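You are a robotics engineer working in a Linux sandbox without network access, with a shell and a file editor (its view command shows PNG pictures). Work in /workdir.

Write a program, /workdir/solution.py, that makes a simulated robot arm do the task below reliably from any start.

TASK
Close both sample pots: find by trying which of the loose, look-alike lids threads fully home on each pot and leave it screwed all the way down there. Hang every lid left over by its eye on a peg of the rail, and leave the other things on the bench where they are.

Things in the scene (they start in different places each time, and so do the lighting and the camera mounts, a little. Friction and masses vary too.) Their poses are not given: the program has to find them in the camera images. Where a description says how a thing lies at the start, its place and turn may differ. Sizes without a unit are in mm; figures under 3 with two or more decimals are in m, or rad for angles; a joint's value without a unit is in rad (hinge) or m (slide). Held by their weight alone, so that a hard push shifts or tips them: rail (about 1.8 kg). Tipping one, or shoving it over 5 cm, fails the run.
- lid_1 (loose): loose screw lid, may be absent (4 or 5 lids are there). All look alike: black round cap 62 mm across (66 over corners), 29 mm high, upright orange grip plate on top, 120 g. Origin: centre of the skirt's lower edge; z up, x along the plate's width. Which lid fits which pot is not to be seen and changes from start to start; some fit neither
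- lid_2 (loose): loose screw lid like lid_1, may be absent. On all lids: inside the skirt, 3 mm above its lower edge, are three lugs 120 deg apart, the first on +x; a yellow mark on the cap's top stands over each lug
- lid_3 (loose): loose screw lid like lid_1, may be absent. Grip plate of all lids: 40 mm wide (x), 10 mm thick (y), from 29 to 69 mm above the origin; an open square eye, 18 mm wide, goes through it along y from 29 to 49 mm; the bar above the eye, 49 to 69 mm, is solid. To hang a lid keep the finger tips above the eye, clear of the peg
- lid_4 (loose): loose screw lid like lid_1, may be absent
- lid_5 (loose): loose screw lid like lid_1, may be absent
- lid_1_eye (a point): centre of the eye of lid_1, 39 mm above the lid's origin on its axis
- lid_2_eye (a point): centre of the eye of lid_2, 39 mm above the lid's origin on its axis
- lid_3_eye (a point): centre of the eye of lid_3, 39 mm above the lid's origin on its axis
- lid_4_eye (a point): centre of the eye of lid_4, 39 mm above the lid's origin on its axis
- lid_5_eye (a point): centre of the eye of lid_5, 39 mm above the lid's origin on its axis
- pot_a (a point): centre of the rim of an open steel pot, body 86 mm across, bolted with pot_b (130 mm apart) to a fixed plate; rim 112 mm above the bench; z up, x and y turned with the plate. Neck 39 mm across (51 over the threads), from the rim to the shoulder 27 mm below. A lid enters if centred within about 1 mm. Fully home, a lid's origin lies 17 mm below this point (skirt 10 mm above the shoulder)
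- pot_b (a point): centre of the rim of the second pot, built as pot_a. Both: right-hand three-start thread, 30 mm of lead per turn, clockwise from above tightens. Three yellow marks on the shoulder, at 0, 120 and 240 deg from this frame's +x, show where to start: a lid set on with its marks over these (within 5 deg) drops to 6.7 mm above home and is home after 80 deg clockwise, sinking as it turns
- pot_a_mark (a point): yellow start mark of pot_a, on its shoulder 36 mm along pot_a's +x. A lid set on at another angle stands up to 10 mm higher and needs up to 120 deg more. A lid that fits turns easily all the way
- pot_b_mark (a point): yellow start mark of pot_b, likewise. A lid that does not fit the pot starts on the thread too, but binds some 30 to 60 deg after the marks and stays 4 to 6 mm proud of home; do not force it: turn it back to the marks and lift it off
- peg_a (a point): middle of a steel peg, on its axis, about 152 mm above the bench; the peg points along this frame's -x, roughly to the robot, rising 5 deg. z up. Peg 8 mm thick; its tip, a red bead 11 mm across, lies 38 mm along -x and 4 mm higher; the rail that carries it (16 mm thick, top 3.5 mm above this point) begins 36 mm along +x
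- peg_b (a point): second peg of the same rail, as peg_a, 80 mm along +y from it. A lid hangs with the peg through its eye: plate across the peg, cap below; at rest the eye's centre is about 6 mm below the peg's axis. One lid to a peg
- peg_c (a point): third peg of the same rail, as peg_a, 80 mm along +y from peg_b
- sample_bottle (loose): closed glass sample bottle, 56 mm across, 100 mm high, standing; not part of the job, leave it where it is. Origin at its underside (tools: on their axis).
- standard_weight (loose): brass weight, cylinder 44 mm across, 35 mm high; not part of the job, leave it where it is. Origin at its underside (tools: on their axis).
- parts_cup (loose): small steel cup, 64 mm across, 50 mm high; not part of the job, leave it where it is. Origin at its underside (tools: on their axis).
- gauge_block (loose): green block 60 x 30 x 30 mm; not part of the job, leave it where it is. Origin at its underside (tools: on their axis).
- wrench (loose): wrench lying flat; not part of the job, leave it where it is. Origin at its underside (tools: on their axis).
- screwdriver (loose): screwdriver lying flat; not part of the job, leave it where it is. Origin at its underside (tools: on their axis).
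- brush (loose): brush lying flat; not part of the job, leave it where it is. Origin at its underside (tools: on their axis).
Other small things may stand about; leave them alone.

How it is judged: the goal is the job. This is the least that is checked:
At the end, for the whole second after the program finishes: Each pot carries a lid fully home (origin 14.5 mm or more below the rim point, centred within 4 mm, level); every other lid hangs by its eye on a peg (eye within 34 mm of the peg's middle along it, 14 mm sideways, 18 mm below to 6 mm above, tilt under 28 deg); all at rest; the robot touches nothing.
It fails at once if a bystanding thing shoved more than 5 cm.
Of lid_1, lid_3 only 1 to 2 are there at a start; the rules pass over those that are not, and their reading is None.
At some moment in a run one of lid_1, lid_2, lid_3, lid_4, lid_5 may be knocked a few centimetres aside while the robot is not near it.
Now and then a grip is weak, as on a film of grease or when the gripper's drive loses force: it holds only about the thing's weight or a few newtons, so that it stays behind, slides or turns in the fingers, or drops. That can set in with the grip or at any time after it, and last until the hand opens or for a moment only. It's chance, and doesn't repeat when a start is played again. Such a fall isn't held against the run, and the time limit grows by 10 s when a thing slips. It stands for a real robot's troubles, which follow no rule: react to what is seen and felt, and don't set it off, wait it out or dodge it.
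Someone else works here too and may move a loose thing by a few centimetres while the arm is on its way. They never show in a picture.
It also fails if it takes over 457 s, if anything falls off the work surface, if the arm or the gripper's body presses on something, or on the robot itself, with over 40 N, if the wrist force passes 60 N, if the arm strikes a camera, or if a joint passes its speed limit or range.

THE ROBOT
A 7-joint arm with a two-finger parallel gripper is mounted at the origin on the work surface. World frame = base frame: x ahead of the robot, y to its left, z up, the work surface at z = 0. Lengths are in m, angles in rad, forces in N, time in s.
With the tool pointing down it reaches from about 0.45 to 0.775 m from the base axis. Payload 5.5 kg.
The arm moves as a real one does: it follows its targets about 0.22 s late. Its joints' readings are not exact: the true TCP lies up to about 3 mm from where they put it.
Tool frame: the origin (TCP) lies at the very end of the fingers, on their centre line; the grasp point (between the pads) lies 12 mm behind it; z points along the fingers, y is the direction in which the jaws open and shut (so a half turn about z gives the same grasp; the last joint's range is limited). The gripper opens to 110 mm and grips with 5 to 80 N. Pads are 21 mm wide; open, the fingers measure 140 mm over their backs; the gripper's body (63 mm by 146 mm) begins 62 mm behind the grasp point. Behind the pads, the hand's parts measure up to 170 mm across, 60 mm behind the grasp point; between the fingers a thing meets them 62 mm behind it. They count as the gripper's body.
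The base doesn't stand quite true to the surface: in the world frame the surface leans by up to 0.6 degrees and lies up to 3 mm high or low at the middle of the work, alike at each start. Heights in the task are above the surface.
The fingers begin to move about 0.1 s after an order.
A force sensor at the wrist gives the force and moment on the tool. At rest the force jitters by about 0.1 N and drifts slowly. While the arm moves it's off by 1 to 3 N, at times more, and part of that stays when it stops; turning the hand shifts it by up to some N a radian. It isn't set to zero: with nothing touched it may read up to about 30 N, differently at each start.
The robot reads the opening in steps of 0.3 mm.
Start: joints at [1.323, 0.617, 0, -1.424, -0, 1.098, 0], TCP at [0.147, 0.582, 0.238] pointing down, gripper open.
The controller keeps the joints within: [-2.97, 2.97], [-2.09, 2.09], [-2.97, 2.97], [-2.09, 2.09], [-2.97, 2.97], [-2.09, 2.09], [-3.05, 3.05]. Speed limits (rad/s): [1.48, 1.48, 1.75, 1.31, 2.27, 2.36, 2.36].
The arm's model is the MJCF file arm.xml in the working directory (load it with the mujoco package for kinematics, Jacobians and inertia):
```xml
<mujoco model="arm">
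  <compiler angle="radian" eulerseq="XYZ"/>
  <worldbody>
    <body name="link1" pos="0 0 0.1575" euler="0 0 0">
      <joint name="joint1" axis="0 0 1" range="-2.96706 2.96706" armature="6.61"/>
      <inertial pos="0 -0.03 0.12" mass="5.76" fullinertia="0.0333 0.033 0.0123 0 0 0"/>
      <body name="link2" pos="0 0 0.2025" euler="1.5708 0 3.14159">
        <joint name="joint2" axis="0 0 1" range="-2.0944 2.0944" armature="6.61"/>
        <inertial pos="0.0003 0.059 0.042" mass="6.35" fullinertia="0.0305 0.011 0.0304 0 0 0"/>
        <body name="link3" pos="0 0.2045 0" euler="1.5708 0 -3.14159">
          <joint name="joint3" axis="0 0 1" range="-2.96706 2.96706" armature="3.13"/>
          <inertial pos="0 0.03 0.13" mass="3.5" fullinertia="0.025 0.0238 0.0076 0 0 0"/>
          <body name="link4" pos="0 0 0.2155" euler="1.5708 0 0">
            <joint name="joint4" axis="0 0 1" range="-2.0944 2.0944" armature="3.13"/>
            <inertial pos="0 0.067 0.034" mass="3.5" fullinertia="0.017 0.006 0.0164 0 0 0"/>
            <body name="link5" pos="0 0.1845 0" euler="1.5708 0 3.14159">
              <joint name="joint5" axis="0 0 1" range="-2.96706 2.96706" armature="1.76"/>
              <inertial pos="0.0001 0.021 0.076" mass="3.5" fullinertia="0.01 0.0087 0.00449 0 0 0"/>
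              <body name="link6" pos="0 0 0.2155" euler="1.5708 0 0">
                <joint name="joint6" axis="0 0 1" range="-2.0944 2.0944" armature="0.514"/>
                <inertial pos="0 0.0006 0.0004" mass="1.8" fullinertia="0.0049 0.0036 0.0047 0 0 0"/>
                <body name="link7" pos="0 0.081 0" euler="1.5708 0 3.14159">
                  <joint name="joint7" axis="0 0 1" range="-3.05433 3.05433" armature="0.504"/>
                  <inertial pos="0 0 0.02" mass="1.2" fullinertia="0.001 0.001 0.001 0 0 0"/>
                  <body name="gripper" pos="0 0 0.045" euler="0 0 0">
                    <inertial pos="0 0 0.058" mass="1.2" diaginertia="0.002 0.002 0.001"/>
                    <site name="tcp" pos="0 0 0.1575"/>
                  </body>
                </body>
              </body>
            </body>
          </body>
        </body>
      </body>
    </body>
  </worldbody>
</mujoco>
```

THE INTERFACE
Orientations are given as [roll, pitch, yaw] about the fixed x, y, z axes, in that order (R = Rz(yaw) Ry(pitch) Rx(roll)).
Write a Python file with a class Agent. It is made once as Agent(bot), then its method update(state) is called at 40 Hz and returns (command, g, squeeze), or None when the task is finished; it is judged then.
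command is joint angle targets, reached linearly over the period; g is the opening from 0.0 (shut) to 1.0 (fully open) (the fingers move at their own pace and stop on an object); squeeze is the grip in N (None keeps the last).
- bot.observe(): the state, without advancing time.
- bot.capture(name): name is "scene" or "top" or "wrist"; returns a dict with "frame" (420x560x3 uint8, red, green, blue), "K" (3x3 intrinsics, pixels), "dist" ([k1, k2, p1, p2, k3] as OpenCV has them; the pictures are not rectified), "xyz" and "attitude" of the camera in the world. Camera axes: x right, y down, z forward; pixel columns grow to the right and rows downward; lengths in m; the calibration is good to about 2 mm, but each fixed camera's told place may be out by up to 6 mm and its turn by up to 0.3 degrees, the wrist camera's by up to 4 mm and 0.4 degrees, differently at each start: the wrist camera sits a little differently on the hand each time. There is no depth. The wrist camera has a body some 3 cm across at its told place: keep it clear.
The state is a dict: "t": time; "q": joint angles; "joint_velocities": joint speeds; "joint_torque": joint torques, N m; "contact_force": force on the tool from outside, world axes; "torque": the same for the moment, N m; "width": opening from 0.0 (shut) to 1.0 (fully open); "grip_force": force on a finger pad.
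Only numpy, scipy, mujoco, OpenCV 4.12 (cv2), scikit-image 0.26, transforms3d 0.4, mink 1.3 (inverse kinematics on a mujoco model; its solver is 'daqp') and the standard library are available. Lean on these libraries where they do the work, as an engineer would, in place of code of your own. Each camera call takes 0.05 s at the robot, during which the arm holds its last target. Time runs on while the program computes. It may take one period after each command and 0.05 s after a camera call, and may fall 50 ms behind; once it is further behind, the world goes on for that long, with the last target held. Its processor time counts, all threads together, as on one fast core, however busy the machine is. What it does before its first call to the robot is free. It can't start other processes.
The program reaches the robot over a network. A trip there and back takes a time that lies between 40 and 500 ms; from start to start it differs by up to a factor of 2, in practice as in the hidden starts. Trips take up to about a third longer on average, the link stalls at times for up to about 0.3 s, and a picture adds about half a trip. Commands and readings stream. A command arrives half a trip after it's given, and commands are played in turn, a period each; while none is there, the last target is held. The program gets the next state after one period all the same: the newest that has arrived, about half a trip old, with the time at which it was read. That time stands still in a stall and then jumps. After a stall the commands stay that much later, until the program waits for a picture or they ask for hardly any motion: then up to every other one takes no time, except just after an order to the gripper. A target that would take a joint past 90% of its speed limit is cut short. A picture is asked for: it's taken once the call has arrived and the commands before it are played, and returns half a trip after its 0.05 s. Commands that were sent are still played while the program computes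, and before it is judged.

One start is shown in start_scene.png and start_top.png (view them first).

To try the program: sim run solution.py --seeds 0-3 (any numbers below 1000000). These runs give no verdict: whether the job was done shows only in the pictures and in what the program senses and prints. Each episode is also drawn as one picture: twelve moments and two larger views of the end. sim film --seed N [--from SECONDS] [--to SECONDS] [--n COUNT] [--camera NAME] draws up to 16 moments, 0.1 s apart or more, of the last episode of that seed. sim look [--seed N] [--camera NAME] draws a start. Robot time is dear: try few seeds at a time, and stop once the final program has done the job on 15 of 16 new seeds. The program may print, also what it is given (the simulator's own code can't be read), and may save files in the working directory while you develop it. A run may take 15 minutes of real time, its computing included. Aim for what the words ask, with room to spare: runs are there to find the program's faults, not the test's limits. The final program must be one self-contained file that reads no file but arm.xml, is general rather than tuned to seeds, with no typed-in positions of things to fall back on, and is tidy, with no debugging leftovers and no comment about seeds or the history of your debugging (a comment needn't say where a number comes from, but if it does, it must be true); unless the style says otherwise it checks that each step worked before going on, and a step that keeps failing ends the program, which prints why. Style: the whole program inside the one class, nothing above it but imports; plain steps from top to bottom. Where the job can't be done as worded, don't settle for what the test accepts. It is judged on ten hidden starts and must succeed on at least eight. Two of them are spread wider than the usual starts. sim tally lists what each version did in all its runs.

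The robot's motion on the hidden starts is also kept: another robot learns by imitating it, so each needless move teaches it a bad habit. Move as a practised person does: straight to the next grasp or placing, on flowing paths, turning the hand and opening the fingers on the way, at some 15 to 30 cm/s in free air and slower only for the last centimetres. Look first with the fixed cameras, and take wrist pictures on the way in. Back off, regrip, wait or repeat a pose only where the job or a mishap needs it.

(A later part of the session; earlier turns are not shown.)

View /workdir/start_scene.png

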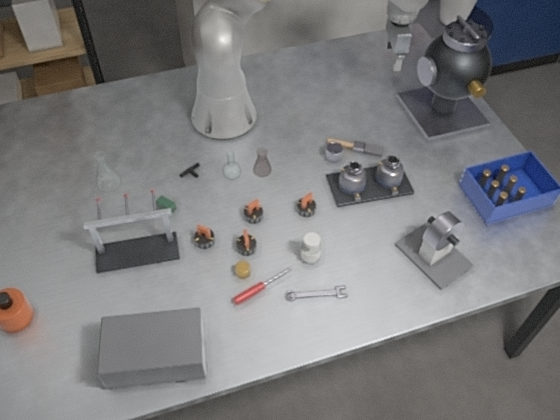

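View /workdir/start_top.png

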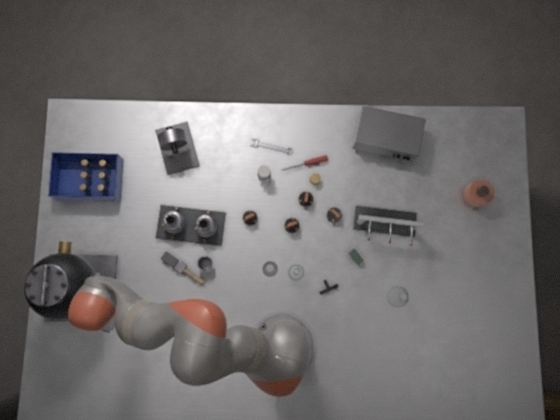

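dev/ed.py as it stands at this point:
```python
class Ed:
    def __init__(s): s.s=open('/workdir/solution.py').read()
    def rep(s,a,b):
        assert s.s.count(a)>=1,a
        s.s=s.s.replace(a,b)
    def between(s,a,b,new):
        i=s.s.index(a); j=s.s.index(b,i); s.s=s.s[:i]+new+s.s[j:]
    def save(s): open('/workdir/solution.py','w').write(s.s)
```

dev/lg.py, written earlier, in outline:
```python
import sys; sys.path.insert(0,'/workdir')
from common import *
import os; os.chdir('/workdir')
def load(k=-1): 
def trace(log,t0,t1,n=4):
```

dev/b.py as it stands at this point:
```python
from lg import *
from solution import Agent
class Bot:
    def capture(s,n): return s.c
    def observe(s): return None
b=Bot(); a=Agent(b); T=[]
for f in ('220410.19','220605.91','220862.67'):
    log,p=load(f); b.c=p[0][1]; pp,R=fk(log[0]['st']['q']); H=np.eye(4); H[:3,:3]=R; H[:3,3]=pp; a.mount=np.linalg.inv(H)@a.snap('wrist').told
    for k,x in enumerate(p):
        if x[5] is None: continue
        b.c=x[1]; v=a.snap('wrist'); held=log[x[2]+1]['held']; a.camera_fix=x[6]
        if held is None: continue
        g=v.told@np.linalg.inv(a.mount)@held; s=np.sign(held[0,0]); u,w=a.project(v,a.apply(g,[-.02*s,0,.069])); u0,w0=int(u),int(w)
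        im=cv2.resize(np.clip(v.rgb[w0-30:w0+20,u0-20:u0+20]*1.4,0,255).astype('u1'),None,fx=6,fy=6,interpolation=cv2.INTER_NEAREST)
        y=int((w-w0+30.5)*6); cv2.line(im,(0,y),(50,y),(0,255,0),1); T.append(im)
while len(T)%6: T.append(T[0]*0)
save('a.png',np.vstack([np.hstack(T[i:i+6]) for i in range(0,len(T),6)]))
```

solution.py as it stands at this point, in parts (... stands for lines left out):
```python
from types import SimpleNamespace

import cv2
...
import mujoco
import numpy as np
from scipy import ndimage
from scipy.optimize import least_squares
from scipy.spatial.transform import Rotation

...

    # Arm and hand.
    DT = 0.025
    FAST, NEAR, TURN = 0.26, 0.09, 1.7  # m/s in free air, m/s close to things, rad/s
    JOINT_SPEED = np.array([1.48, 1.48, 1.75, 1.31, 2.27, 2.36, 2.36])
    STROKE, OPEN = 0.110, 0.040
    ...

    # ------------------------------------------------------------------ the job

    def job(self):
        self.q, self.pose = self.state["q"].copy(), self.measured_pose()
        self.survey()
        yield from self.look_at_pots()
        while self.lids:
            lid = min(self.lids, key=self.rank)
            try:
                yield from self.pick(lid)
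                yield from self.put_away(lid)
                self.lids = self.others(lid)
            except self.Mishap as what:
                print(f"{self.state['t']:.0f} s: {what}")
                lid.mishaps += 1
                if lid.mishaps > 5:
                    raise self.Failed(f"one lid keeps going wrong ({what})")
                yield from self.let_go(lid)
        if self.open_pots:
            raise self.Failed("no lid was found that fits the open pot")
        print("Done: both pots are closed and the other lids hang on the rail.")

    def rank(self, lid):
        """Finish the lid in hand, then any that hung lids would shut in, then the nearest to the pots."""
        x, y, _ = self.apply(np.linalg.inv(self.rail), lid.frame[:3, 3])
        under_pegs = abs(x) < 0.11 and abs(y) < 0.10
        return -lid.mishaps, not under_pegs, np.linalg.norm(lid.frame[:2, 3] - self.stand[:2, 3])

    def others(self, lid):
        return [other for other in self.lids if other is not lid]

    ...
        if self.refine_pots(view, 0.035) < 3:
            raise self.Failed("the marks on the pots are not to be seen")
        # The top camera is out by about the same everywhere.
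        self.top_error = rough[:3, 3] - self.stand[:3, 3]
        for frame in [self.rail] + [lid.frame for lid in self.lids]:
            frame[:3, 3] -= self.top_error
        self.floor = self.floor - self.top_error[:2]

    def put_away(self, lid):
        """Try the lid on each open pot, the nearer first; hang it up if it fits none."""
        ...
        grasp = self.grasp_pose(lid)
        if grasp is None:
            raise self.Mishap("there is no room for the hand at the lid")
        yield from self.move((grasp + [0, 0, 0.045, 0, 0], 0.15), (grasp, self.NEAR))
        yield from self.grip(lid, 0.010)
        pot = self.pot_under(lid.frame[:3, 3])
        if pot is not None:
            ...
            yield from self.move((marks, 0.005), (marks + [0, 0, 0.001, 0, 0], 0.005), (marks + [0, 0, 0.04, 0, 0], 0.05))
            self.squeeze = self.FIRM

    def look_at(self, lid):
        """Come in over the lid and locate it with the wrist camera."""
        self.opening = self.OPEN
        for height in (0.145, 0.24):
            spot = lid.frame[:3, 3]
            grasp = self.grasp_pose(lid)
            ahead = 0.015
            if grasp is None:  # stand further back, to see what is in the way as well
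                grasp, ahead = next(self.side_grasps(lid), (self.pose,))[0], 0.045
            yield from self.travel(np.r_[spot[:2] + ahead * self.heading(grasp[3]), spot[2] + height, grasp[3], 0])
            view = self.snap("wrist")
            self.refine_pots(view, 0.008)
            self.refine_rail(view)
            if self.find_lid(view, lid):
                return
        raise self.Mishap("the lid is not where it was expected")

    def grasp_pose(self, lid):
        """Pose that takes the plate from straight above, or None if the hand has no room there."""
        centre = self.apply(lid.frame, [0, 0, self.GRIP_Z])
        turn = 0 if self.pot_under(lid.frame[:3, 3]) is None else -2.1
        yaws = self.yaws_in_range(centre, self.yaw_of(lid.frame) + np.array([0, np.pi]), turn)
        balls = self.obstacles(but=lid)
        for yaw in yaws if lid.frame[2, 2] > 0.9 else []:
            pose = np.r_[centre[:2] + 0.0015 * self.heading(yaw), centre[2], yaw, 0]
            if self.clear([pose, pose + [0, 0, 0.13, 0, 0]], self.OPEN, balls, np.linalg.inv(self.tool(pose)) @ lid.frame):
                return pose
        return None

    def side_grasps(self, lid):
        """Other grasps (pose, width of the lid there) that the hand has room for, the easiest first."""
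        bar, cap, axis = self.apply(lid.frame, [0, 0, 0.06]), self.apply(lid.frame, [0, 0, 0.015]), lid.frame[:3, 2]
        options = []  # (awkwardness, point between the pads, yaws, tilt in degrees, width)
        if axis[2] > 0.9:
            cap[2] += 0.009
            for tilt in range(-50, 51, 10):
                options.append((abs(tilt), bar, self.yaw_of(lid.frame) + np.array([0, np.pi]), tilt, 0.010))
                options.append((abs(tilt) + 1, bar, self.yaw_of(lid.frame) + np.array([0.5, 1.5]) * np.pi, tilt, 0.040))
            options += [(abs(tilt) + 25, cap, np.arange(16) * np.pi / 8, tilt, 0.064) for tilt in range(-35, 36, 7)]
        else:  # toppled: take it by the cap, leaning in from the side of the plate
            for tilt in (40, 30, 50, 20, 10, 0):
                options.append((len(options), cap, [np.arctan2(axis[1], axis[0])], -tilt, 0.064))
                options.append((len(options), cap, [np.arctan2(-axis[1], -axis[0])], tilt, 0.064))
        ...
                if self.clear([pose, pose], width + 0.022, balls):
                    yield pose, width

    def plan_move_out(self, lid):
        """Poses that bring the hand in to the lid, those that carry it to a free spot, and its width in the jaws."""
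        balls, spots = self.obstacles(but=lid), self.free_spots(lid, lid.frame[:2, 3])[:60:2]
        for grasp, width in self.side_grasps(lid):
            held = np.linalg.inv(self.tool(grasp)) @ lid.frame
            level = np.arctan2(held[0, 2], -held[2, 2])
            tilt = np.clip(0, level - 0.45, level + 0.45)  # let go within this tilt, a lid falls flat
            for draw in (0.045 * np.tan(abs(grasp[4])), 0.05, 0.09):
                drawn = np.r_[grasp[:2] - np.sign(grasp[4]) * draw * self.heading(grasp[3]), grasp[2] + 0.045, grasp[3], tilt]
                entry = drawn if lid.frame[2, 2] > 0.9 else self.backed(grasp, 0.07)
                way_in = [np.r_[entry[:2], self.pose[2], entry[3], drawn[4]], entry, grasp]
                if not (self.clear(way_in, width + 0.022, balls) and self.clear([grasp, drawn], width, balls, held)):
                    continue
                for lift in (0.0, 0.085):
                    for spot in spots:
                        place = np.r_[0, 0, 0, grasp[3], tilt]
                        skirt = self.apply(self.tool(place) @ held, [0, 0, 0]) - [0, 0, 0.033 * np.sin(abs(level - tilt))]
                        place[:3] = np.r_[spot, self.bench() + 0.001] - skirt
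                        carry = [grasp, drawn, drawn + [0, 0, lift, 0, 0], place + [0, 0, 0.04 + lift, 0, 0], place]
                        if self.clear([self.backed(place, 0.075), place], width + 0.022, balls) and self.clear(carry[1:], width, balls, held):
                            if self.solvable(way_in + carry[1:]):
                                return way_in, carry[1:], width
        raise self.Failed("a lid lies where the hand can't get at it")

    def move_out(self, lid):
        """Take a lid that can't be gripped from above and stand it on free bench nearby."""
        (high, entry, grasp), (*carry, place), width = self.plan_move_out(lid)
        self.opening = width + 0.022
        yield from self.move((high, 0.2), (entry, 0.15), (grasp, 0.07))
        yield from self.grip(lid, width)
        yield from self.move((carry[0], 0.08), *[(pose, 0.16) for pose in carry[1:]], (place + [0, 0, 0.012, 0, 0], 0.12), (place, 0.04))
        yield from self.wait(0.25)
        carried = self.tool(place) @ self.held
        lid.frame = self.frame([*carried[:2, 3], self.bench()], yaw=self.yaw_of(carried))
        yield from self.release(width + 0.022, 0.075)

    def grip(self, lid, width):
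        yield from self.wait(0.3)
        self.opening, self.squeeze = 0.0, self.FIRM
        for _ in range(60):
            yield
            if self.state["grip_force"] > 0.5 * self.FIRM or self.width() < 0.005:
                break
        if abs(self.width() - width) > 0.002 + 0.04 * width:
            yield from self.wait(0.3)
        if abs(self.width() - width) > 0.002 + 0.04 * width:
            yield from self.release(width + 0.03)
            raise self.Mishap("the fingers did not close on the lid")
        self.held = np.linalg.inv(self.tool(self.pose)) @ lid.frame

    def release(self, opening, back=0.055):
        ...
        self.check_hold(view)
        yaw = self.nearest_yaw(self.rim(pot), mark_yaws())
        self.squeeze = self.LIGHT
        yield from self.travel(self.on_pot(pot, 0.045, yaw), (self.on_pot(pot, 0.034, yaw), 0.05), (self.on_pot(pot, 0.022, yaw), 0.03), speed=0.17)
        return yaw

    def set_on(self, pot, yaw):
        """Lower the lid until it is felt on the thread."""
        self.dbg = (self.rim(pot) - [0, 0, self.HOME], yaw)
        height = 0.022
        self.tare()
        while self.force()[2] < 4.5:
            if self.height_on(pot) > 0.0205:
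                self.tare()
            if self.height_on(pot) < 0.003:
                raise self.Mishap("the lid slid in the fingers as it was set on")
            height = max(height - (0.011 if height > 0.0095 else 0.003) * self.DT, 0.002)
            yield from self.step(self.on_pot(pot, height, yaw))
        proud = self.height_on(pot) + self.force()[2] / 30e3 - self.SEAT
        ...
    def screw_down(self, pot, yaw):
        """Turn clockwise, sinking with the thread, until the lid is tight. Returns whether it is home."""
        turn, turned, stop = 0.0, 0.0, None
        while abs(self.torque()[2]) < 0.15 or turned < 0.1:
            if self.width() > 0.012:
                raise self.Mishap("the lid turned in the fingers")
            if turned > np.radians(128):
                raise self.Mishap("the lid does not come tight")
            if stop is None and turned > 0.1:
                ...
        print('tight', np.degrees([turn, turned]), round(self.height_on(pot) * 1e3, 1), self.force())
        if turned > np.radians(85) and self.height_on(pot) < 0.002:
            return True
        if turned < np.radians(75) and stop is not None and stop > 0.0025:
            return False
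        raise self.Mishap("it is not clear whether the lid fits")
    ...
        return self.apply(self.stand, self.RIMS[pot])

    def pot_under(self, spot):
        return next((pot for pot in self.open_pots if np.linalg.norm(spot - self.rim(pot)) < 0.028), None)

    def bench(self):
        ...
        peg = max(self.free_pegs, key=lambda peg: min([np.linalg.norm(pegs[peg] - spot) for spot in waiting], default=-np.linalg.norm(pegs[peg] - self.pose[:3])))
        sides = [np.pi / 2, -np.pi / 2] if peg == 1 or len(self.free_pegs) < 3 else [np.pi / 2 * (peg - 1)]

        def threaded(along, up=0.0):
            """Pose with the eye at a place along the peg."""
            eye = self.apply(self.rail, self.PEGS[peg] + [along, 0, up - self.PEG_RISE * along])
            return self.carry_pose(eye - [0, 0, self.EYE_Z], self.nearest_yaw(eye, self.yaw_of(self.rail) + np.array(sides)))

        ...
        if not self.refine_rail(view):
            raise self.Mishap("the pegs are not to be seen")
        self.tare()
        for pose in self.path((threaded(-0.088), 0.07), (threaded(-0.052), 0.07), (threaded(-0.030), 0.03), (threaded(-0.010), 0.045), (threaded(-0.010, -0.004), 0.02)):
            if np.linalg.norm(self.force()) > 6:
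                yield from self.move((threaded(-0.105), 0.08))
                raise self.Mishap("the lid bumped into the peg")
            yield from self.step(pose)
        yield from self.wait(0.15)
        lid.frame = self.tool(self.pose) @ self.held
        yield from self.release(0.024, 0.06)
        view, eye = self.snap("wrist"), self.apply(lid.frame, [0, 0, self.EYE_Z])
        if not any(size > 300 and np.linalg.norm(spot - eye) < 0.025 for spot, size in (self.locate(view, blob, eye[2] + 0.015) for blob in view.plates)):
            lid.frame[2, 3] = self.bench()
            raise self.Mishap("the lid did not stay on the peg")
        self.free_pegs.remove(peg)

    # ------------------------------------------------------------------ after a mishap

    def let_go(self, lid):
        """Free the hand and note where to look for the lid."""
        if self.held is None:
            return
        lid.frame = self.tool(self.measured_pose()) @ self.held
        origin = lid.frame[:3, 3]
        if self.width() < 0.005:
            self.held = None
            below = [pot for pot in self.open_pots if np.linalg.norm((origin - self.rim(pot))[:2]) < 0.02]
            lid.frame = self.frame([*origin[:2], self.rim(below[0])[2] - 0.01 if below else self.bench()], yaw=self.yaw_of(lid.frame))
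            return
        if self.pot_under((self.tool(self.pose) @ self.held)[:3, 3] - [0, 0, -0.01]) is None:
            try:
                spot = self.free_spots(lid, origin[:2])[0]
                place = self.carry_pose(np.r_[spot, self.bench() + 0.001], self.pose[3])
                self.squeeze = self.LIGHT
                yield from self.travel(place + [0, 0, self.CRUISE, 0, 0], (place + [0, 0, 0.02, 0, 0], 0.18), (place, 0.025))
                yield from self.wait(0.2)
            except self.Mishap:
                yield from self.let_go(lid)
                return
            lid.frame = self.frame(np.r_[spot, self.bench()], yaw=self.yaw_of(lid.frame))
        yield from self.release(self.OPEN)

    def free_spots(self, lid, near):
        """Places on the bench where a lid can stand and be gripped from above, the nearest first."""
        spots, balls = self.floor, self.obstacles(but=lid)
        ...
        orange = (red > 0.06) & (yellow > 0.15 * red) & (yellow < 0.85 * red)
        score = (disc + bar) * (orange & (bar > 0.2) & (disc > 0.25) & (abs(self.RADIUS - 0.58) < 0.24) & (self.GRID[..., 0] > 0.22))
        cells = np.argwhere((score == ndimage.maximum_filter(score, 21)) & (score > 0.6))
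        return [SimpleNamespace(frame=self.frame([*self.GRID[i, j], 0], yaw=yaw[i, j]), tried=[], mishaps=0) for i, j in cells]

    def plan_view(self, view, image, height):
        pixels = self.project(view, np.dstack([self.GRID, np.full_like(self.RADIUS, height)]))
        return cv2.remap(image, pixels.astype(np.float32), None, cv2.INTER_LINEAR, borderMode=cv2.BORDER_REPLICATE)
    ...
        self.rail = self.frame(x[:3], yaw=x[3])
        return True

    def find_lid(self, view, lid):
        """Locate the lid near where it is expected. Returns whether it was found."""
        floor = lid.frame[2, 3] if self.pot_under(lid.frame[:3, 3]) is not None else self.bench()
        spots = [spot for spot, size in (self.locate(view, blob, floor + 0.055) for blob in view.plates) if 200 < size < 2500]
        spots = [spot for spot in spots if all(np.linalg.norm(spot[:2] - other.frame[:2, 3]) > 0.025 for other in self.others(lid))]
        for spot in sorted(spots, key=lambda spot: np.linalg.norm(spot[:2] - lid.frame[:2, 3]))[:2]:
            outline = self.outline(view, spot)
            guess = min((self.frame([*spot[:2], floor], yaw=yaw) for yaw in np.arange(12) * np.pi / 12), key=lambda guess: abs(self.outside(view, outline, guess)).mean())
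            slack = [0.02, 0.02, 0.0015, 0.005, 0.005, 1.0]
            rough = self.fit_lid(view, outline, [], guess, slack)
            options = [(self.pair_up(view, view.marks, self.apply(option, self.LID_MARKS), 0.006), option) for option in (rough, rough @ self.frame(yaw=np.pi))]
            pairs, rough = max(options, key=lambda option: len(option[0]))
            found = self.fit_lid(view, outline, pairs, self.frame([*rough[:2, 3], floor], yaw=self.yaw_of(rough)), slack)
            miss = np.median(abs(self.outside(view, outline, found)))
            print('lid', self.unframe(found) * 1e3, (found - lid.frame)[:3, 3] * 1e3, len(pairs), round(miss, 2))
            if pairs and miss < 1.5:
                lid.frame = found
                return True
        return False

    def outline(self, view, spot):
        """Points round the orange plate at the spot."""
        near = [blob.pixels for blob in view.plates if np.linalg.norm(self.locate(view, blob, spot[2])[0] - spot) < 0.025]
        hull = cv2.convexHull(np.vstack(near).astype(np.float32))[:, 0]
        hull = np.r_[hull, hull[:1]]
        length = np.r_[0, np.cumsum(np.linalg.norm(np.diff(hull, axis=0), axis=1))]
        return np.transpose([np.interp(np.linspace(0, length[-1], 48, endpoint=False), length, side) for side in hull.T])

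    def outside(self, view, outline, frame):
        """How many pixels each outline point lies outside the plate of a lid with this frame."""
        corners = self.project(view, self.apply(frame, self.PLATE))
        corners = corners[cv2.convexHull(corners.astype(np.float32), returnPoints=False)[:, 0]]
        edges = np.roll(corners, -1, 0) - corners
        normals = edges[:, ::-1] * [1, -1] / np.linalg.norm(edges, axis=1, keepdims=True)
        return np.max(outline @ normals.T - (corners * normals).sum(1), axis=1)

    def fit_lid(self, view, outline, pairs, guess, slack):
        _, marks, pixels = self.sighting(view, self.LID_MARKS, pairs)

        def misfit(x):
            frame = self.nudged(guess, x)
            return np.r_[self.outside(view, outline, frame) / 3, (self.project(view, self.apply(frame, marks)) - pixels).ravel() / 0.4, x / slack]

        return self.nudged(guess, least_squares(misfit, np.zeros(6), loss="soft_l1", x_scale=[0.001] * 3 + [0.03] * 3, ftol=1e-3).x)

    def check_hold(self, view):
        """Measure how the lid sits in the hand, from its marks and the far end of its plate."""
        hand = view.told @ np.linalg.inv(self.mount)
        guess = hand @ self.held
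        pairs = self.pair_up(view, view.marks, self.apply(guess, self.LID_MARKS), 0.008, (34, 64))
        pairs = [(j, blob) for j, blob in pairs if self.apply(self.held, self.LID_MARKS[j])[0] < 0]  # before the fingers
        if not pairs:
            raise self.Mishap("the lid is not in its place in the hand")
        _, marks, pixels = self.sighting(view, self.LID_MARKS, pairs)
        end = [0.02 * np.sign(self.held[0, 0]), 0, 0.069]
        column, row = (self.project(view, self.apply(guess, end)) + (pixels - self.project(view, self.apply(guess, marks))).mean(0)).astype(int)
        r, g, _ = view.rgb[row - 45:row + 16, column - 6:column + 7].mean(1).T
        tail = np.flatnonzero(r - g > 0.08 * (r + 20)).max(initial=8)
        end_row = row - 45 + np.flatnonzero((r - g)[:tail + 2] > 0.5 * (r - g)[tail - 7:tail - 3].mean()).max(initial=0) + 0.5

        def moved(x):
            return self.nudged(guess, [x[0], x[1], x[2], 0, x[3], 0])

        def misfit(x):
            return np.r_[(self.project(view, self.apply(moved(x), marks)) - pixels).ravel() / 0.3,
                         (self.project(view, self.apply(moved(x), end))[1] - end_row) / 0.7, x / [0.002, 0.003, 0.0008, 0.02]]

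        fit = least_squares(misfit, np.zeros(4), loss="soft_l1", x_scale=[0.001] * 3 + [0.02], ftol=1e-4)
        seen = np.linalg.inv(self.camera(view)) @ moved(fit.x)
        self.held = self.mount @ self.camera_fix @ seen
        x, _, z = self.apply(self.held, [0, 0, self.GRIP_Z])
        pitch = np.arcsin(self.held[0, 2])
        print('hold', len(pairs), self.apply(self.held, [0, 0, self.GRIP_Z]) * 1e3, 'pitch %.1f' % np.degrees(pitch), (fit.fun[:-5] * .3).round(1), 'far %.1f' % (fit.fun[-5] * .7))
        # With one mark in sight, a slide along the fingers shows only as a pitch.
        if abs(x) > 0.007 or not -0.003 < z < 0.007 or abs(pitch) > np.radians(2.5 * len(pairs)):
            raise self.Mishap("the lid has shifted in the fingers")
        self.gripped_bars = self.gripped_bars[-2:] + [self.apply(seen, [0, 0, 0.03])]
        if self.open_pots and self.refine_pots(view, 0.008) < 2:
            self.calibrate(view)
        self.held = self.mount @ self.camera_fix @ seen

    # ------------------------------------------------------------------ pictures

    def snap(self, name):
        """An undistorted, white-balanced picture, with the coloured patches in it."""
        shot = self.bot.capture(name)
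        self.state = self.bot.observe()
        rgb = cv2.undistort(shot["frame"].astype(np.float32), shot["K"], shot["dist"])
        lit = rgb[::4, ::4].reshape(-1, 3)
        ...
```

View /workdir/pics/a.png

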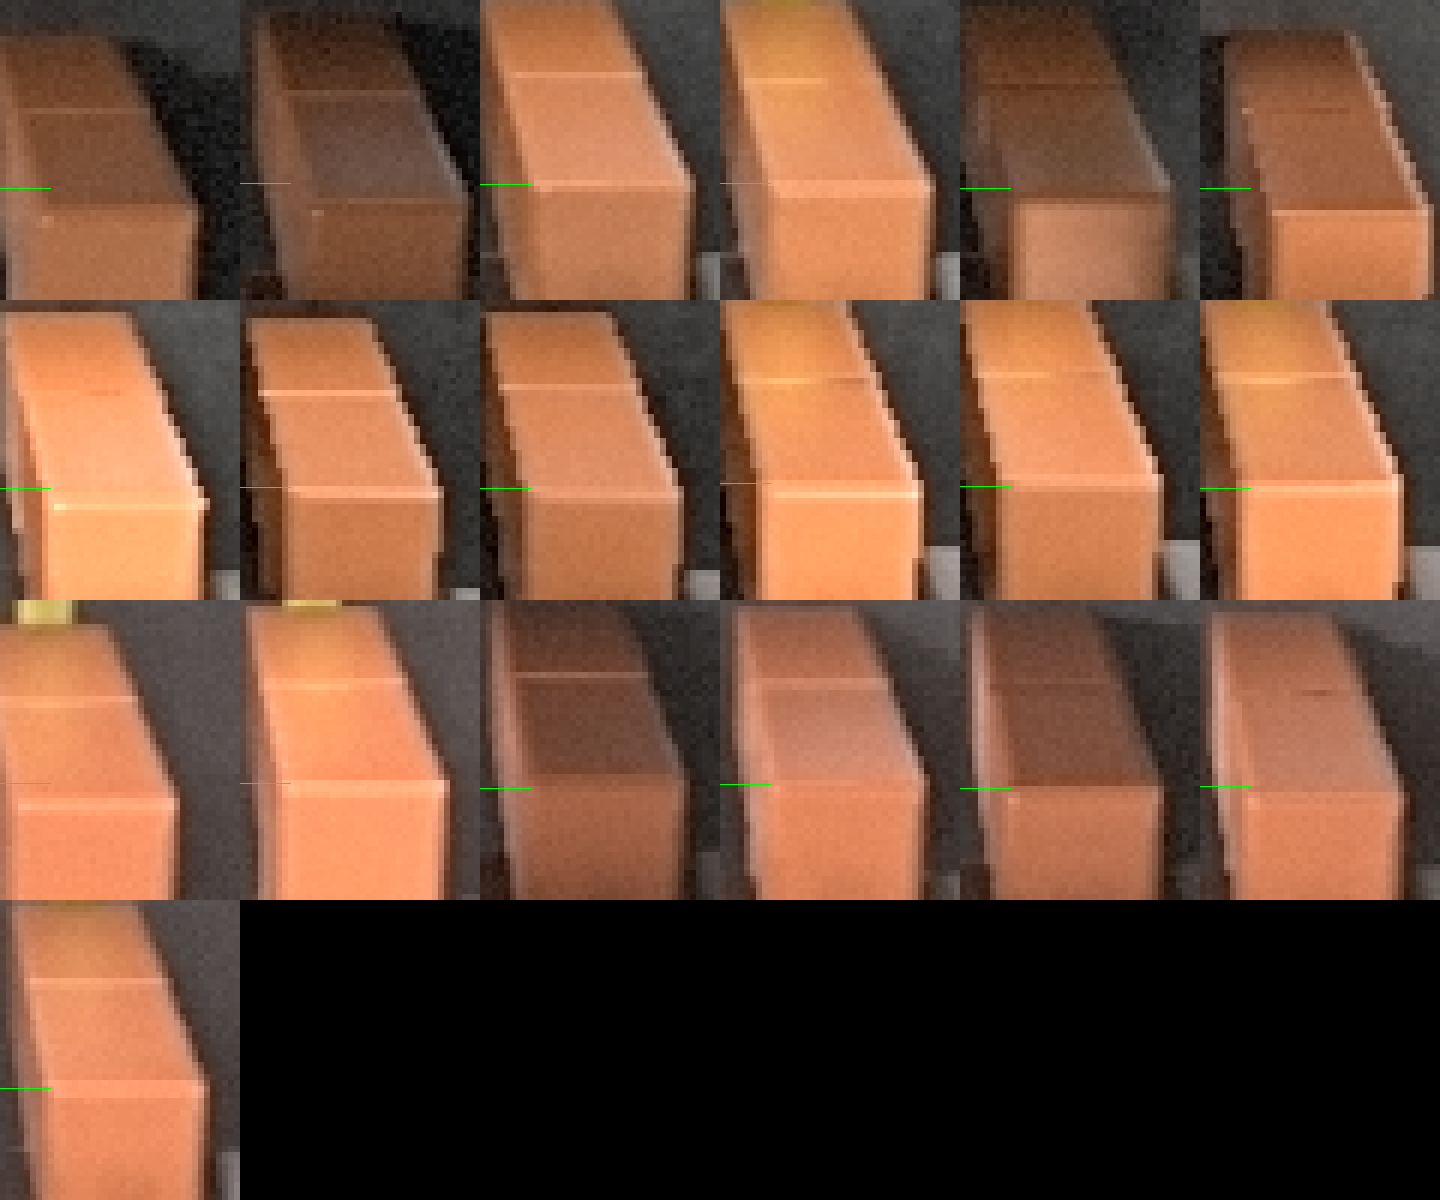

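```bash
cd /workdir/dev; python - <<'E'
from ed import Ed
e=Ed()
e.between("    def job(self):","    def others(",'''    def job(self):
        self.q, self.pose = self.state["q"].copy(), self.measured_pose()
        self.survey()
        yield from self.look_at_pots()
        while self.lids:
            lid = min(self.lids, key=self.rank)
            try:
                yield from self.pick(lid)
                yield from self.put_away(lid)
                self.lids = self.others(lid) or self.stray_lids()
            except self.Mishap as what:
                print(f"{self.state['t']:.0f} s: {what}")
                lid.mishaps += 1
                if lid.mishaps > 6:
                    raise self.Failed(f"one lid keeps going wrong: {what}")
                yield from self.let_go(lid)
        if self.open_pots:
            raise self.Failed("no lid was found that fits the open pot")
        print("Done: both pots are closed and the other lids hang on the rail.")

    def rank(self, lid):
        """First a lid already begun, then one that hung lids would shut in, then the nearest to the pots."""
        x, y, _ = self.apply(np.linalg.inv(self.rail), lid.frame[:3, 3])
        under_pegs = abs(x) < 0.11 and abs(y) < 0.10
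        return lid.put_off, -lid.mishaps, not under_pegs, np.linalg.norm(lid.frame[:2, 3] - self.stand[:2, 3])

''')
e.rep("tried=[], mishaps=0)","tried=[], mishaps=0, put_off=0)")
e.rep('''        self.top_error = rough[:3, 3] - self.stand[:3, 3]
        for frame in [self.rail] + [lid.frame for lid in self.lids]:
            frame[:3, 3] -= self.top_error
        self.floor = self.floor - self.top_error[:2]
''','''        error = rough[:3, 3] - self.stand[:3, 3]
        for frame in [self.rail] + [lid.frame for lid in self.lids]:
            frame[:3, 3] -= error
        self.floor -= error[:2]
''')
e.rep('''        yield from self.move((grasp + [0, 0, 0.045, 0, 0], 0.15), (grasp, self.NEAR))
''','''        yield from self.travel(grasp + [0, 0, 0.06, 0, 0], (grasp + [0, 0, 0.035, 0, 0], 0.15), (grasp, 0.09), speed=0.16)
''')
e.rep("FAST, NEAR, TURN = 0.26, 0.09, 1.7  # m/s in free air, m/s close to things, rad/s","FAST, TURN = 0.26, 1.7  # m/s and rad/s in free air")
e.between("    def look_at(self, lid):","    def grasp_pose",'''    def look_at(self, lid):
        """Come in over the lid and locate it with the wrist camera; if it is not there, look from higher up."""
        self.opening = self.OPEN
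        misses = 0
        for _ in range(5):
            spot, grasp = lid.frame[:3, 3], self.grasp_pose(lid)
            radius, bearing = np.hypot(*spot[:2]), np.arctan2(spot[1], spot[0])
            if misses == 2:
                yaw = self.nearest_yaw(spot, self.pose[3] + np.array([2.9, -2.9]))
            elif grasp is not None:
                yaw = grasp[3]
            elif radius < 0.43:
                yaw = self.nearest_yaw(spot, bearing + np.array([0.5, -0.5]) * np.pi)
            else:
                yaw = next(self.side_grasps(lid), (self.pose,))[0][3]
            over = spot[:2] + (0.045 if grasp is None else 0.015) * self.heading(yaw)  # further back to see what is in the way
            over *= np.clip(np.hypot(*over), 0.415, 0.77) / np.hypot(*over)
            yield from self.travel(np.r_[over, 0.26 if misses else spot[2] + 0.145, yaw, 0])
            view = self.snap("wrist")
            self.refine_pots(view, 0.008)
            self.refine_rail(view)
            if not self.find_lid(view, lid):
                misses += 1
                if misses > 2:
                    break
            elif misses or np.linalg.norm(lid.frame[:3, 3] - spot) > (0.07 if self.upright(lid) else 0.03):
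                misses = 0
            else:
                return
        lid.put_off += 1
        raise self.Mishap("the lid is not to be seen")

    @staticmethod
    def upright(lid):
        return lid.frame[2, 2] > 0.9

''')
e.rep("for yaw in yaws if lid.frame[2, 2] > 0.9 else []:","for yaw in yaws if self.upright(lid) else []:")
e.rep("        if axis[2] > 0.9:\n","        if self.upright(lid):\n")
e.rep("for tilt in (40, 30, 50, 20, 10, 0):","for tilt in (45, 35, 55, 25, 15, 0):")
e.between("    def plan_move_out","    def grip(",'''    def plan_move_out(self, lid):
        """Poses that bring the hand in to the lid, those that carry it to a free spot, and its width in the jaws."""
        balls, spots = self.obstacles(but=lid), self.free_spots(lid, lid.frame[:2, 3])
        spots = spots[:60:2] if self.upright(lid) else spots[::len(spots) // 20 + 1]
        for grasp, width in self.side_grasps(lid):
            held = np.linalg.inv(self.tool(grasp)) @ lid.frame
            level = grasp[4] + np.arctan2(*(self.frame(yaw=-grasp[3]) @ lid.frame)[[0, 2], 2])
            if self.upright(lid):  # swing in and out low down; let go within this tilt, a lid falls flat
                tilt, turns = np.clip(0, level - 0.45, level + 0.45), [0]
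                entries = [np.r_[grasp[:2] - np.sign(grasp[4]) * draw * self.heading(grasp[3]), grasp[2] + 0.045, grasp[3], tilt]
                           for draw in (0.045 * np.tan(abs(grasp[4])), 0.05, 0.09)]
            else:
                tilt, turns = np.clip(0, level - 0.55, level + 0.55), [0, 1, -1, 2, -2]
                entries = [self.backed(grasp, 0.05) + [0, 0, 0.03, 0, 0]]
            for entry in entries:
                way_in = [np.r_[entry[:2], self.pose[2], entry[3:]], entry, grasp]
                if not (self.clear(way_in, width + 0.022, balls) and self.clear([grasp, entry], width, balls, held)):
                    continue
                for lift, turn, spot in product([0, 0.085] if self.upright(lid) else [0.085], turns, spots):
                    place = np.r_[0, 0, 0, grasp[3] + turn, tilt]
                    lowest = (self.tool(place) @ held)[:3, 3] - [0, 0, 0.033 * np.sin(abs(level - tilt))]
                    place[:3] = np.r_[spot, self.bench() + 0.001] - lowest
                    carry = [entry, entry + [0, 0, lift, 0, 0], place + [0, 0, 0.04 + lift, 0, 0], place]
                    if (self.clear([place, self.backed(place, 0.075)], width + 0.022, balls)
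                            and self.clear(carry, width, balls, held) and self.solvable(way_in + carry)):
                        return way_in, carry, width
        lid.put_off += 1
        raise self.Mishap("the hand can't get at the lid")

    def move_out(self, lid):
        """Take a lid that can't be gripped from above and stand it on free bench nearby."""
        (high, entry, grasp), (_, *carry, place), width = self.plan_move_out(lid)
        self.opening = width + 0.022
        yield from self.move((high, 0.2), (entry, 0.16), (grasp, 0.08))
        yield from self.grip(lid, width)
        yield from self.move((entry, 0.1), *[(pose, 0.18) for pose in carry], (place + [0, 0, 0.018, 0, 0], 0.12))
        yield from self.set_down(lid, place, width + 0.022)

    def set_down(self, lid, place, opening):
        """The last centimetres. They begin gently, as shut fingers would land on a lid that has just dropped."""
        self.squeeze = self.LIGHT
        yield from self.move((place + [0, 0, 0.0155, 0, 0], 0.007), (place, 0.04))
        yield from self.wait(0.2)
        carried = self.tool(place) @ self.held
        yaw = self.yaw_of(carried) if abs(carried[2, 0]) < abs(carried[2, 1]) else self.yaw_of(carried @ self.frame(yaw=np.pi / 2)) - np.pi / 2
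        lid.frame = self.frame([*carried[:2, 3], self.bench()], yaw=yaw)
        yield from self.release(opening, 0.075)

''')
e.rep("""        yaw = self.yaw_of(carried) if abs(carried[2, 0]) < abs(carried[2, 1]) else self.yaw_of(carried @ self.frame(yaw=np.pi / 2)) - np.pi / 2
        lid.frame = self.frame([*carried[:2, 3], self.bench()], yaw=yaw)
""","""        lid.frame = self.frame([*carried[:2, 3], self.bench()], yaw=self.yaw_of(carried))
""")
e.rep("from types import","from itertools import product\nfrom types import")
e.rep("(self.on_pot(pot, 0.034, yaw), 0.05), (self.on_pot(pot, 0.022, yaw), 0.03)","(self.on_pot(pot, 0.034, yaw), 0.05), (self.on_pot(pot, 0.024, yaw), 0.035)")
e.rep("        height = 0.022\n","        height = 0.024\n")
e.rep("(0.011 if height > 0.0095 else 0.003) * self.DT","np.interp(height, [0.009, 0.011, 0.019, 0.021], [0.003, 0.012, 0.012, 0.007]) * self.DT")
e.rep("""        while abs(self.torque()[2]) < 0.15 or turned < 0.1:
            if self.width() > 0.012:
                raise self.Mishap("the lid turned in the fingers")
""","""        while (abs(self.torque()[2]) < 0.15 or turned < 0.1) and self.width() < 0.012:
""")
e.rep("if turned < np.radians(75) and stop is not None and stop > 0.0025:","if turned < np.radians(75) and stop is not None and stop > 0.0025 and self.width() < 0.012:")
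e.rep("self.rim(pot)) < 0.028), None)","self.rim(pot)) < 0.022), None)")
e.rep("[along, 0, up - self.PEG_RISE * along]","[along, 0, up - self.PEG_RISE * along]")
e.rep("def threaded(along, up=0.0):","def threaded(along, up=0.0008):")
e.between("        for pose in self.path((threaded(-0.088)","    def free_spots",'''        for pose in self.path((threaded(-0.088), 0.07), (threaded(-0.052), 0.07), (threaded(-0.030), 0.03),
                              (threaded(-0.007), 0.045), (threaded(-0.007, -0.004), 0.02)):
            if np.linalg.norm(self.force()) > 6:
                yield from self.move((threaded(-0.105), 0.08))
                raise self.Mishap("the lid bumped into the peg")
            if self.width() < 0.005:
                break
            yield from self.step(pose)
        yield from self.wait(0.15)
        lid.frame = self.tool(self.pose) @ self.held
        yield from self.release(0.024, 0.06)
        if not self.hangs_on(self.snap("wrist"), peg):
            lid.frame[2, 3] = self.bench()
            raise self.Mishap("the lid did not stay on the peg")
        self.free_pegs.remove(peg)

    # ------------------------------------------------------------------ after a mishap

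    def let_go(self, lid):
        """Free the hand and note where to look for the lid."""
        if self.held is None:
            return
        lid.frame = self.tool(self.measured_pose()) @ self.held
        x, y, _ = lid.frame[:3, 3]
        if self.width() < 0.005:
            self.held = None
            on_pot = [x, y, self.stand[2, 3] - 0.01]
            lid.frame = self.frame([x, y, self.bench()] if self.pot_under(on_pot) is None else on_pot, yaw=self.yaw_of(lid.frame))
        elif self.pot_under((self.tool(self.pose) @ self.held)[:3, 3]) is not None:
            yield from self.release(self.OPEN)
        else:
            place = self.carry_pose(np.r_[self.free_spots(lid, [x, y])[0], self.bench() + 0.001], self.pose[3])
            try:
                yield from self.travel(place + [0, 0, self.CRUISE, 0, 0], (place + [0, 0, 0.05, 0, 0], 0.18), (place + [0, 0, 0.018, 0, 0], 0.06))
                yield from self.set_down(lid, place, self.OPEN)
            except self.Mishap:
                yield from self.let_go(lid)

''')
e.rep('''    def plan_view(self''','''    def stray_lids(self):
        """A last look for lids that are neither on a pot nor on a peg."""
        view = self.snap("top")
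        homes = self.project(view, np.r_[self.apply(self.stand, self.RIMS + [0, 0, 0.03]), self.apply(self.rail, self.PEGS)])
        self.arm.update(self.q)
        links = self.arm.data.xpos[1:]
        homes = np.r_[homes, self.project(view, np.linspace(links[:-1], links[1:], 4).reshape(-1, 3))]
        margin = np.r_[[12] * 5, [40] * (len(homes) - 5)]  # pixels; the arm has orange parts too
        return [lid for lid in self.standing_lids(view)
                if (np.linalg.norm(homes - self.project(view, lid.frame[:3, 3] + [0, 0, 0.05]), axis=1) > margin).all()]

    def plan_view(self''')
e.between("    def find_lid(","    def outline(",'''    def find_lid(self, view, lid):
        """Locate the lid, standing or toppled, at the nearest plate not accounted for. Returns whether it was found."""
        known = [self.apply(other.frame, [0, 0, 0.055]) for other in self.others(lid)]
        known += [self.rim(pot) + [0, 0, 0.04] for pot in range(2) if pot not in self.open_pots]
        known += [self.apply(self.rail, self.PEGS[peg] + [-0.007, 0, 0.01]) for peg in range(3) if peg not in self.free_pegs]
        blobs = [blob for blob in view.plates if 200 < self.locate(view, blob, 0.04)[1] < 5000
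                 and all(np.linalg.norm(self.locate(view, blob, spot[2])[0] - spot) > 0.025 for spot in known)]
        blobs.sort(key=lambda blob: np.linalg.norm(self.locate(view, blob, lid.frame[2, 3] + 0.055)[0] - lid.frame[:3, 3]))
        for blob in blobs[:3]:
            on_pot = self.stand[2, 3] - self.HOME + self.SEAT
            found = None
            if self.pot_under(self.locate(view, blob, on_pot + 0.055)[0] - [0, 0, 0.045]) is not None:
                found = self.standing_at(view, blob, on_pot, [0.01, 0.01, 0.004, 0.05, 0.05, 1.0])
            if found is None:
                found = self.standing_at(view, blob, self.bench(), [0.02, 0.02, 0.0015, 0.005, 0.005, 1.0])
            if found is None:  # on the edge of something
                found = self.standing_at(view, blob, self.bench() + 0.005, [0.02, 0.02, 0.005, 0.15, 0.15, 1.0])
            if found is None:
                found = self.toppled_at(view, blob)
            if found is not None:
                print('lid', self.unframe(found) * 1e3, (found - lid.frame)[:3, 3] * 1e3)
                lid.frame = found
                return True
        return False

    def standing_at(self, view, blob, floor, slack):
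        """Frame of a lid standing at about this height with its plate at the patch, or None."""
        spot, _ = self.locate(view, blob, floor + 0.055)
        outline = self.outline(view, spot)
        guesses = [self.frame([*spot[:2], floor], yaw=yaw) for yaw in np.arange(12) * np.pi / 12]
        rough = self.fit_lid(view, outline, [], min(guesses, key=lambda guess: abs(self.outside(view, outline, guess)).mean()), slack)
        options = [(self.pair_up(view, view.marks, self.apply(option, self.LID_MARKS), 0.007, (34, 68)), option)
                   for option in (rough, rough @ self.frame(yaw=np.pi))]
        pairs, rough = max(options, key=lambda option: len(option[0]))
        found = self.fit_lid(view, outline, pairs, self.frame([*rough[:2, 3], floor], yaw=self.yaw_of(rough)), slack)
        miss = np.median(abs(self.outside(view, outline, found)))
        print('   standing', len(pairs), round(miss, 2))
        return found if pairs and miss < 1.0 else None

    def toppled_at(self, view, blob):
        """Frame of a lid on its side whose cap covers dark pixels and whose plate covers orange ones, or None."""
        corner = np.maximum(blob.centre.astype(int) - 120, 0)
        window = np.s_[corner[1]:corner[1] + 240, corner[0]:corner[0] + 240]
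        orange, light = -np.ones(view.rgb.shape[:2]), cv2.GaussianBlur(view.rgb.mean(2)[window], (0, 0), 1.5)
        orange[tuple(blob.pixels.T[::-1])] = 1
        orange = orange[window]
        dark = np.where(orange > 0, -1, np.clip(4 * (0.68 - light / np.median(light)), -1, 1))
        angles = np.arange(12) * np.pi / 6
        cap = np.array([[0.033 * np.cos(angle), 0.033 * np.sin(angle), z] for angle in angles for z in (0, 0.029)])
        lens = self.camera(view)[:3, 3]

        def lying(x):  # place of the cap's middle, then bearing, tip and spin of its axis
            frame = np.eye(4)
            frame[:3, :3] = Rotation.from_euler("ZYZ", x[2:]).as_matrix()
            frame[:3, 3] = [*(x[:2] - 0.015 * frame[:2, 2]), self.bench() - self.apply(frame, np.r_[cap, self.PLATE])[:, 2].min()]
            return frame

        def cost(x):
            frame, drawn = lying(x), np.zeros(dark.shape, np.uint8)
            layers = [(1, cap), (2, self.PLATE)]
            for label, points in layers if (lens - self.apply(frame, [0, 0, 0.029])) @ frame[:3, 2] > 0 else layers[::-1]:
                pixels = 8 * (self.project(view, self.apply(frame, points)) - corner)
                cv2.fillConvexPoly(drawn, cv2.convexHull(pixels.astype(np.int32)), label, shift=3)
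            return -dark[drawn == 1].sum() - 2 * orange[drawn == 2].sum()

        spot, _ = self.locate(view, blob, self.bench() + 0.02)
        starts = [np.r_[spot[:2] - 0.035 * self.heading(bearing), bearing, tip, spin]
                  for bearing in np.arange(18) * np.pi / 9 for tip, spin in ((2.18, np.pi / 2), (1.57, 0), (1.57, 0.8), (1.57, 1.57), (1.57, -0.8))]
        steps = np.r_[np.zeros((1, 5)), np.diag([0.008, 0.008, 0.2, 0.2, 0.4])]
        fits = [minimize(cost, start, method="Nelder-Mead", options={"initial_simplex": start + steps, "maxfev": 160}) for start in sorted(starts, key=cost)[:4]]
        best = min(fits, key=lambda fit: fit.fun)
        cap_area = -best.fun * (np.linalg.norm(lens - spot) / view.K[0, 0]) ** 2
        print('   toppled', best.x, cap_area * 1e6, [round(f.fun) for f in fits])
        return lying(best.x) if cap_area > 0.0019 else None

    def hangs_on(self, view, peg):
        guess = self.rail @ self.frame(self.PEGS[peg] + [-0.007, 0, -0.045], yaw=np.pi / 2)
        bar = self.apply(guess, [0, 0, 0.055])
        for spot, size in (self.locate(view, blob, bar[2]) for blob in view.plates):
            if size > 200 and np.linalg.norm(spot - bar) < 0.025:
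                outline = self.outline(view, spot)
                found = self.fit_lid(view, outline, [], guess, [0.003, 0.02, 0.002, 0.1, 0.1, 0.1])
                print('hung', self.unframe(np.linalg.inv(guess) @ found) * 1e3, np.median(abs(self.outside(view, outline, found))))
                return np.median(abs(self.outside(view, outline, found))) < 1.5 and abs(found[2, 3] - guess[2, 3]) < 0.015
        return False

''')
e.rep("import least_squares","import least_squares, minimize")
e.rep("from its marks and the far end of its plate","from its marks and the near top edge of its plate")
e.rep("self.LID_MARKS), 0.008, (34, 64))","self.LID_MARKS), 0.011, (34, 64))")
e.between("        end = [0.02 * np.sign","        def moved(x):",'''        edge = [-0.0197 * np.sign(self.held[0, 0]), 0, 0.0687]
        column, row = (self.project(view, self.apply(guess, edge)) + (pixels - self.project(view, self.apply(guess, marks))).mean(0)).astype(int)
        jumps = np.sum(np.diff(np.log(view.rgb[row - 9:row + 15, column - 7:column + 8].mean(1) + 10), axis=0) ** 2, axis=1)
        peak = np.argmax(np.convolve(jumps, [1, 1, 1], "valid")[1:-1]) + 2
        edge_row = row - 8.5 + np.average(np.arange(peak - 2, peak + 3), weights=jumps[peak - 2:peak + 3])

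''')
e.rep("(self.project(view, self.apply(moved(x), end))[1] - end_row) / 0.7, x / [0.002, 0.003, 0.0008, 0.02]]","self.project(view, self.apply(moved(x), edge))[1] - edge_row, x / [0.002, 0.003, 0.0008, 0.015]]")
e.between("        x, _, z = self.apply(self.held, [0, 0, self.GRIP_Z])","        self.gripped_bars = self",'''        slid, pitch = self.apply(self.held, [0, 0, self.GRIP_Z])[2], np.arcsin(self.held[0, 2])
        print('hold', len(pairs), self.apply(self.held, [0, 0, self.GRIP_Z]) * 1e3, 'pitch %.1f' % np.degrees(pitch), (fit.fun[:-5] * .3).round(1), 'edge %.1f' % fit.fun[-5], 'dx %.1f' % (fit.x[0] * 1e3))
        doubt = 0.0035 if self.gripped_bars else 0.008  # at first the camera's seat is not known
        if abs(fit.x[0]) > doubt or not -0.003 < slid < 0.007 or abs(pitch) > np.radians(4):
            raise self.Mishap("the lid has shifted in the fingers")
''')
e.save()
E
cat > b.py <<'E'
from lg import *
from solution import Agent
from types import SimpleNamespace as NS
import time
class Bot:
    def capture(s,n): return s.c
    def observe(s): return None
b=Bot(); a=Agent(b); log,p=load('510d'); a.stand=a.frame([.5,.37,.108]); a.rail=a.frame([.496,-.28,.148]); T=[]
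for i in (5,6,7,8):
    b.c=p[i][1]; v=a.snap('wrist'); a.camera_fix=p[i][6]
    for bl in v.plates:
        if bl.area<150: continue
        t=time.process_time(); f=a.toppled_at(v,bl); print(i,bl.centre,time.process_time()-t)
        if f is not None:
            im=p[i][1]['frame']; an=np.arange(24)*np.pi/12
            for P in (np.c_[.033*np.cos(an),.033*np.sin(an),0*an],np.c_[.033*np.cos(an),.033*np.sin(an),0*an+.029],a.PLATE):
                for q in a.project(v,a.apply(f,P)): cv2.circle(im,tuple(q.astype(int)),1,(0,255,0),-1)
sheet(p,(5,6,7,8),cols=2)
E
python b.py
```

View /workdir/pics/a.png

```text
   toppled [0.3319 0.0653 5.3428 2.0886 1.6436] 5893.521380310162 [-8578, -8587, -8531, -8557]
5 [161.5065 171.427 ] 0.10749930600000002
   toppled [ 0.4771  0.0135  1.9417  0.0316 -0.0653] 2491.6162556971967 [-991, -985, -3433, -1282]
5 [295.5613 265.2029] 0.11085259199999986
   toppled [0.332  0.0647 5.2813 2.1293 1.6456] 5726.314710358851 [-5611, -5619, -5611, -5579]
6 [190.166  142.4527] 0.11540522700000011
   toppled [ 0.4772  0.0143  4.921  -0.0004  0.1918] 2267.734737546123 [-2182, -671, -916, -670]
6 [300.7054 216.2134] 0.10633031799999992
   toppled [ 0.4906 -0.0991  0.3191  1.5963 -0.8825] 579.5947752236228 [-440, -352, -290, -422]
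6 [303.4949 312.0971] 0.10162453300000007
   toppled [0.3317 0.0649 5.297  2.1131 1.7262] 5919.535428740216 [-8023, -8065, -8049, -8004]
7 [175.1725 146.1211] 0.10596422800000016
   toppled [0.4746 0.0285 4.9917 1.1126 0.1602] 863.5250371108149 [-900, -1038, -1138, -945]
7 [306.1207 235.3399] 0.10659298599999989
   toppled [ 0.4912 -0.0542 -0.2496  1.5674 -0.4224] -1668.531575872491 [2043, 2044, 1717, 2542]
7 [319.3257 323.9091] 0.09749156699999983
   toppled [0.3323 0.0647 5.2974 2.1228 1.3745] 5833.438651748902 [-5548, -5723, -5610, -5524]
8 [190.1411 142.4635] 0.10190076200000009
   toppled [ 0.4764  0.0147  4.8856 -0.0023  0.1338] 2442.232631718718 [-2350, -629, -684, -668]
8 [300.7031 216.2334] 0.10839121400000007
   toppled [ 0.4893 -0.0966  0.2401  1.5532 -0.9002] 577.9827106458911 [-379, -344, -292, -439]
8 [303.4444 312.1102] 0.10035034399999976
```

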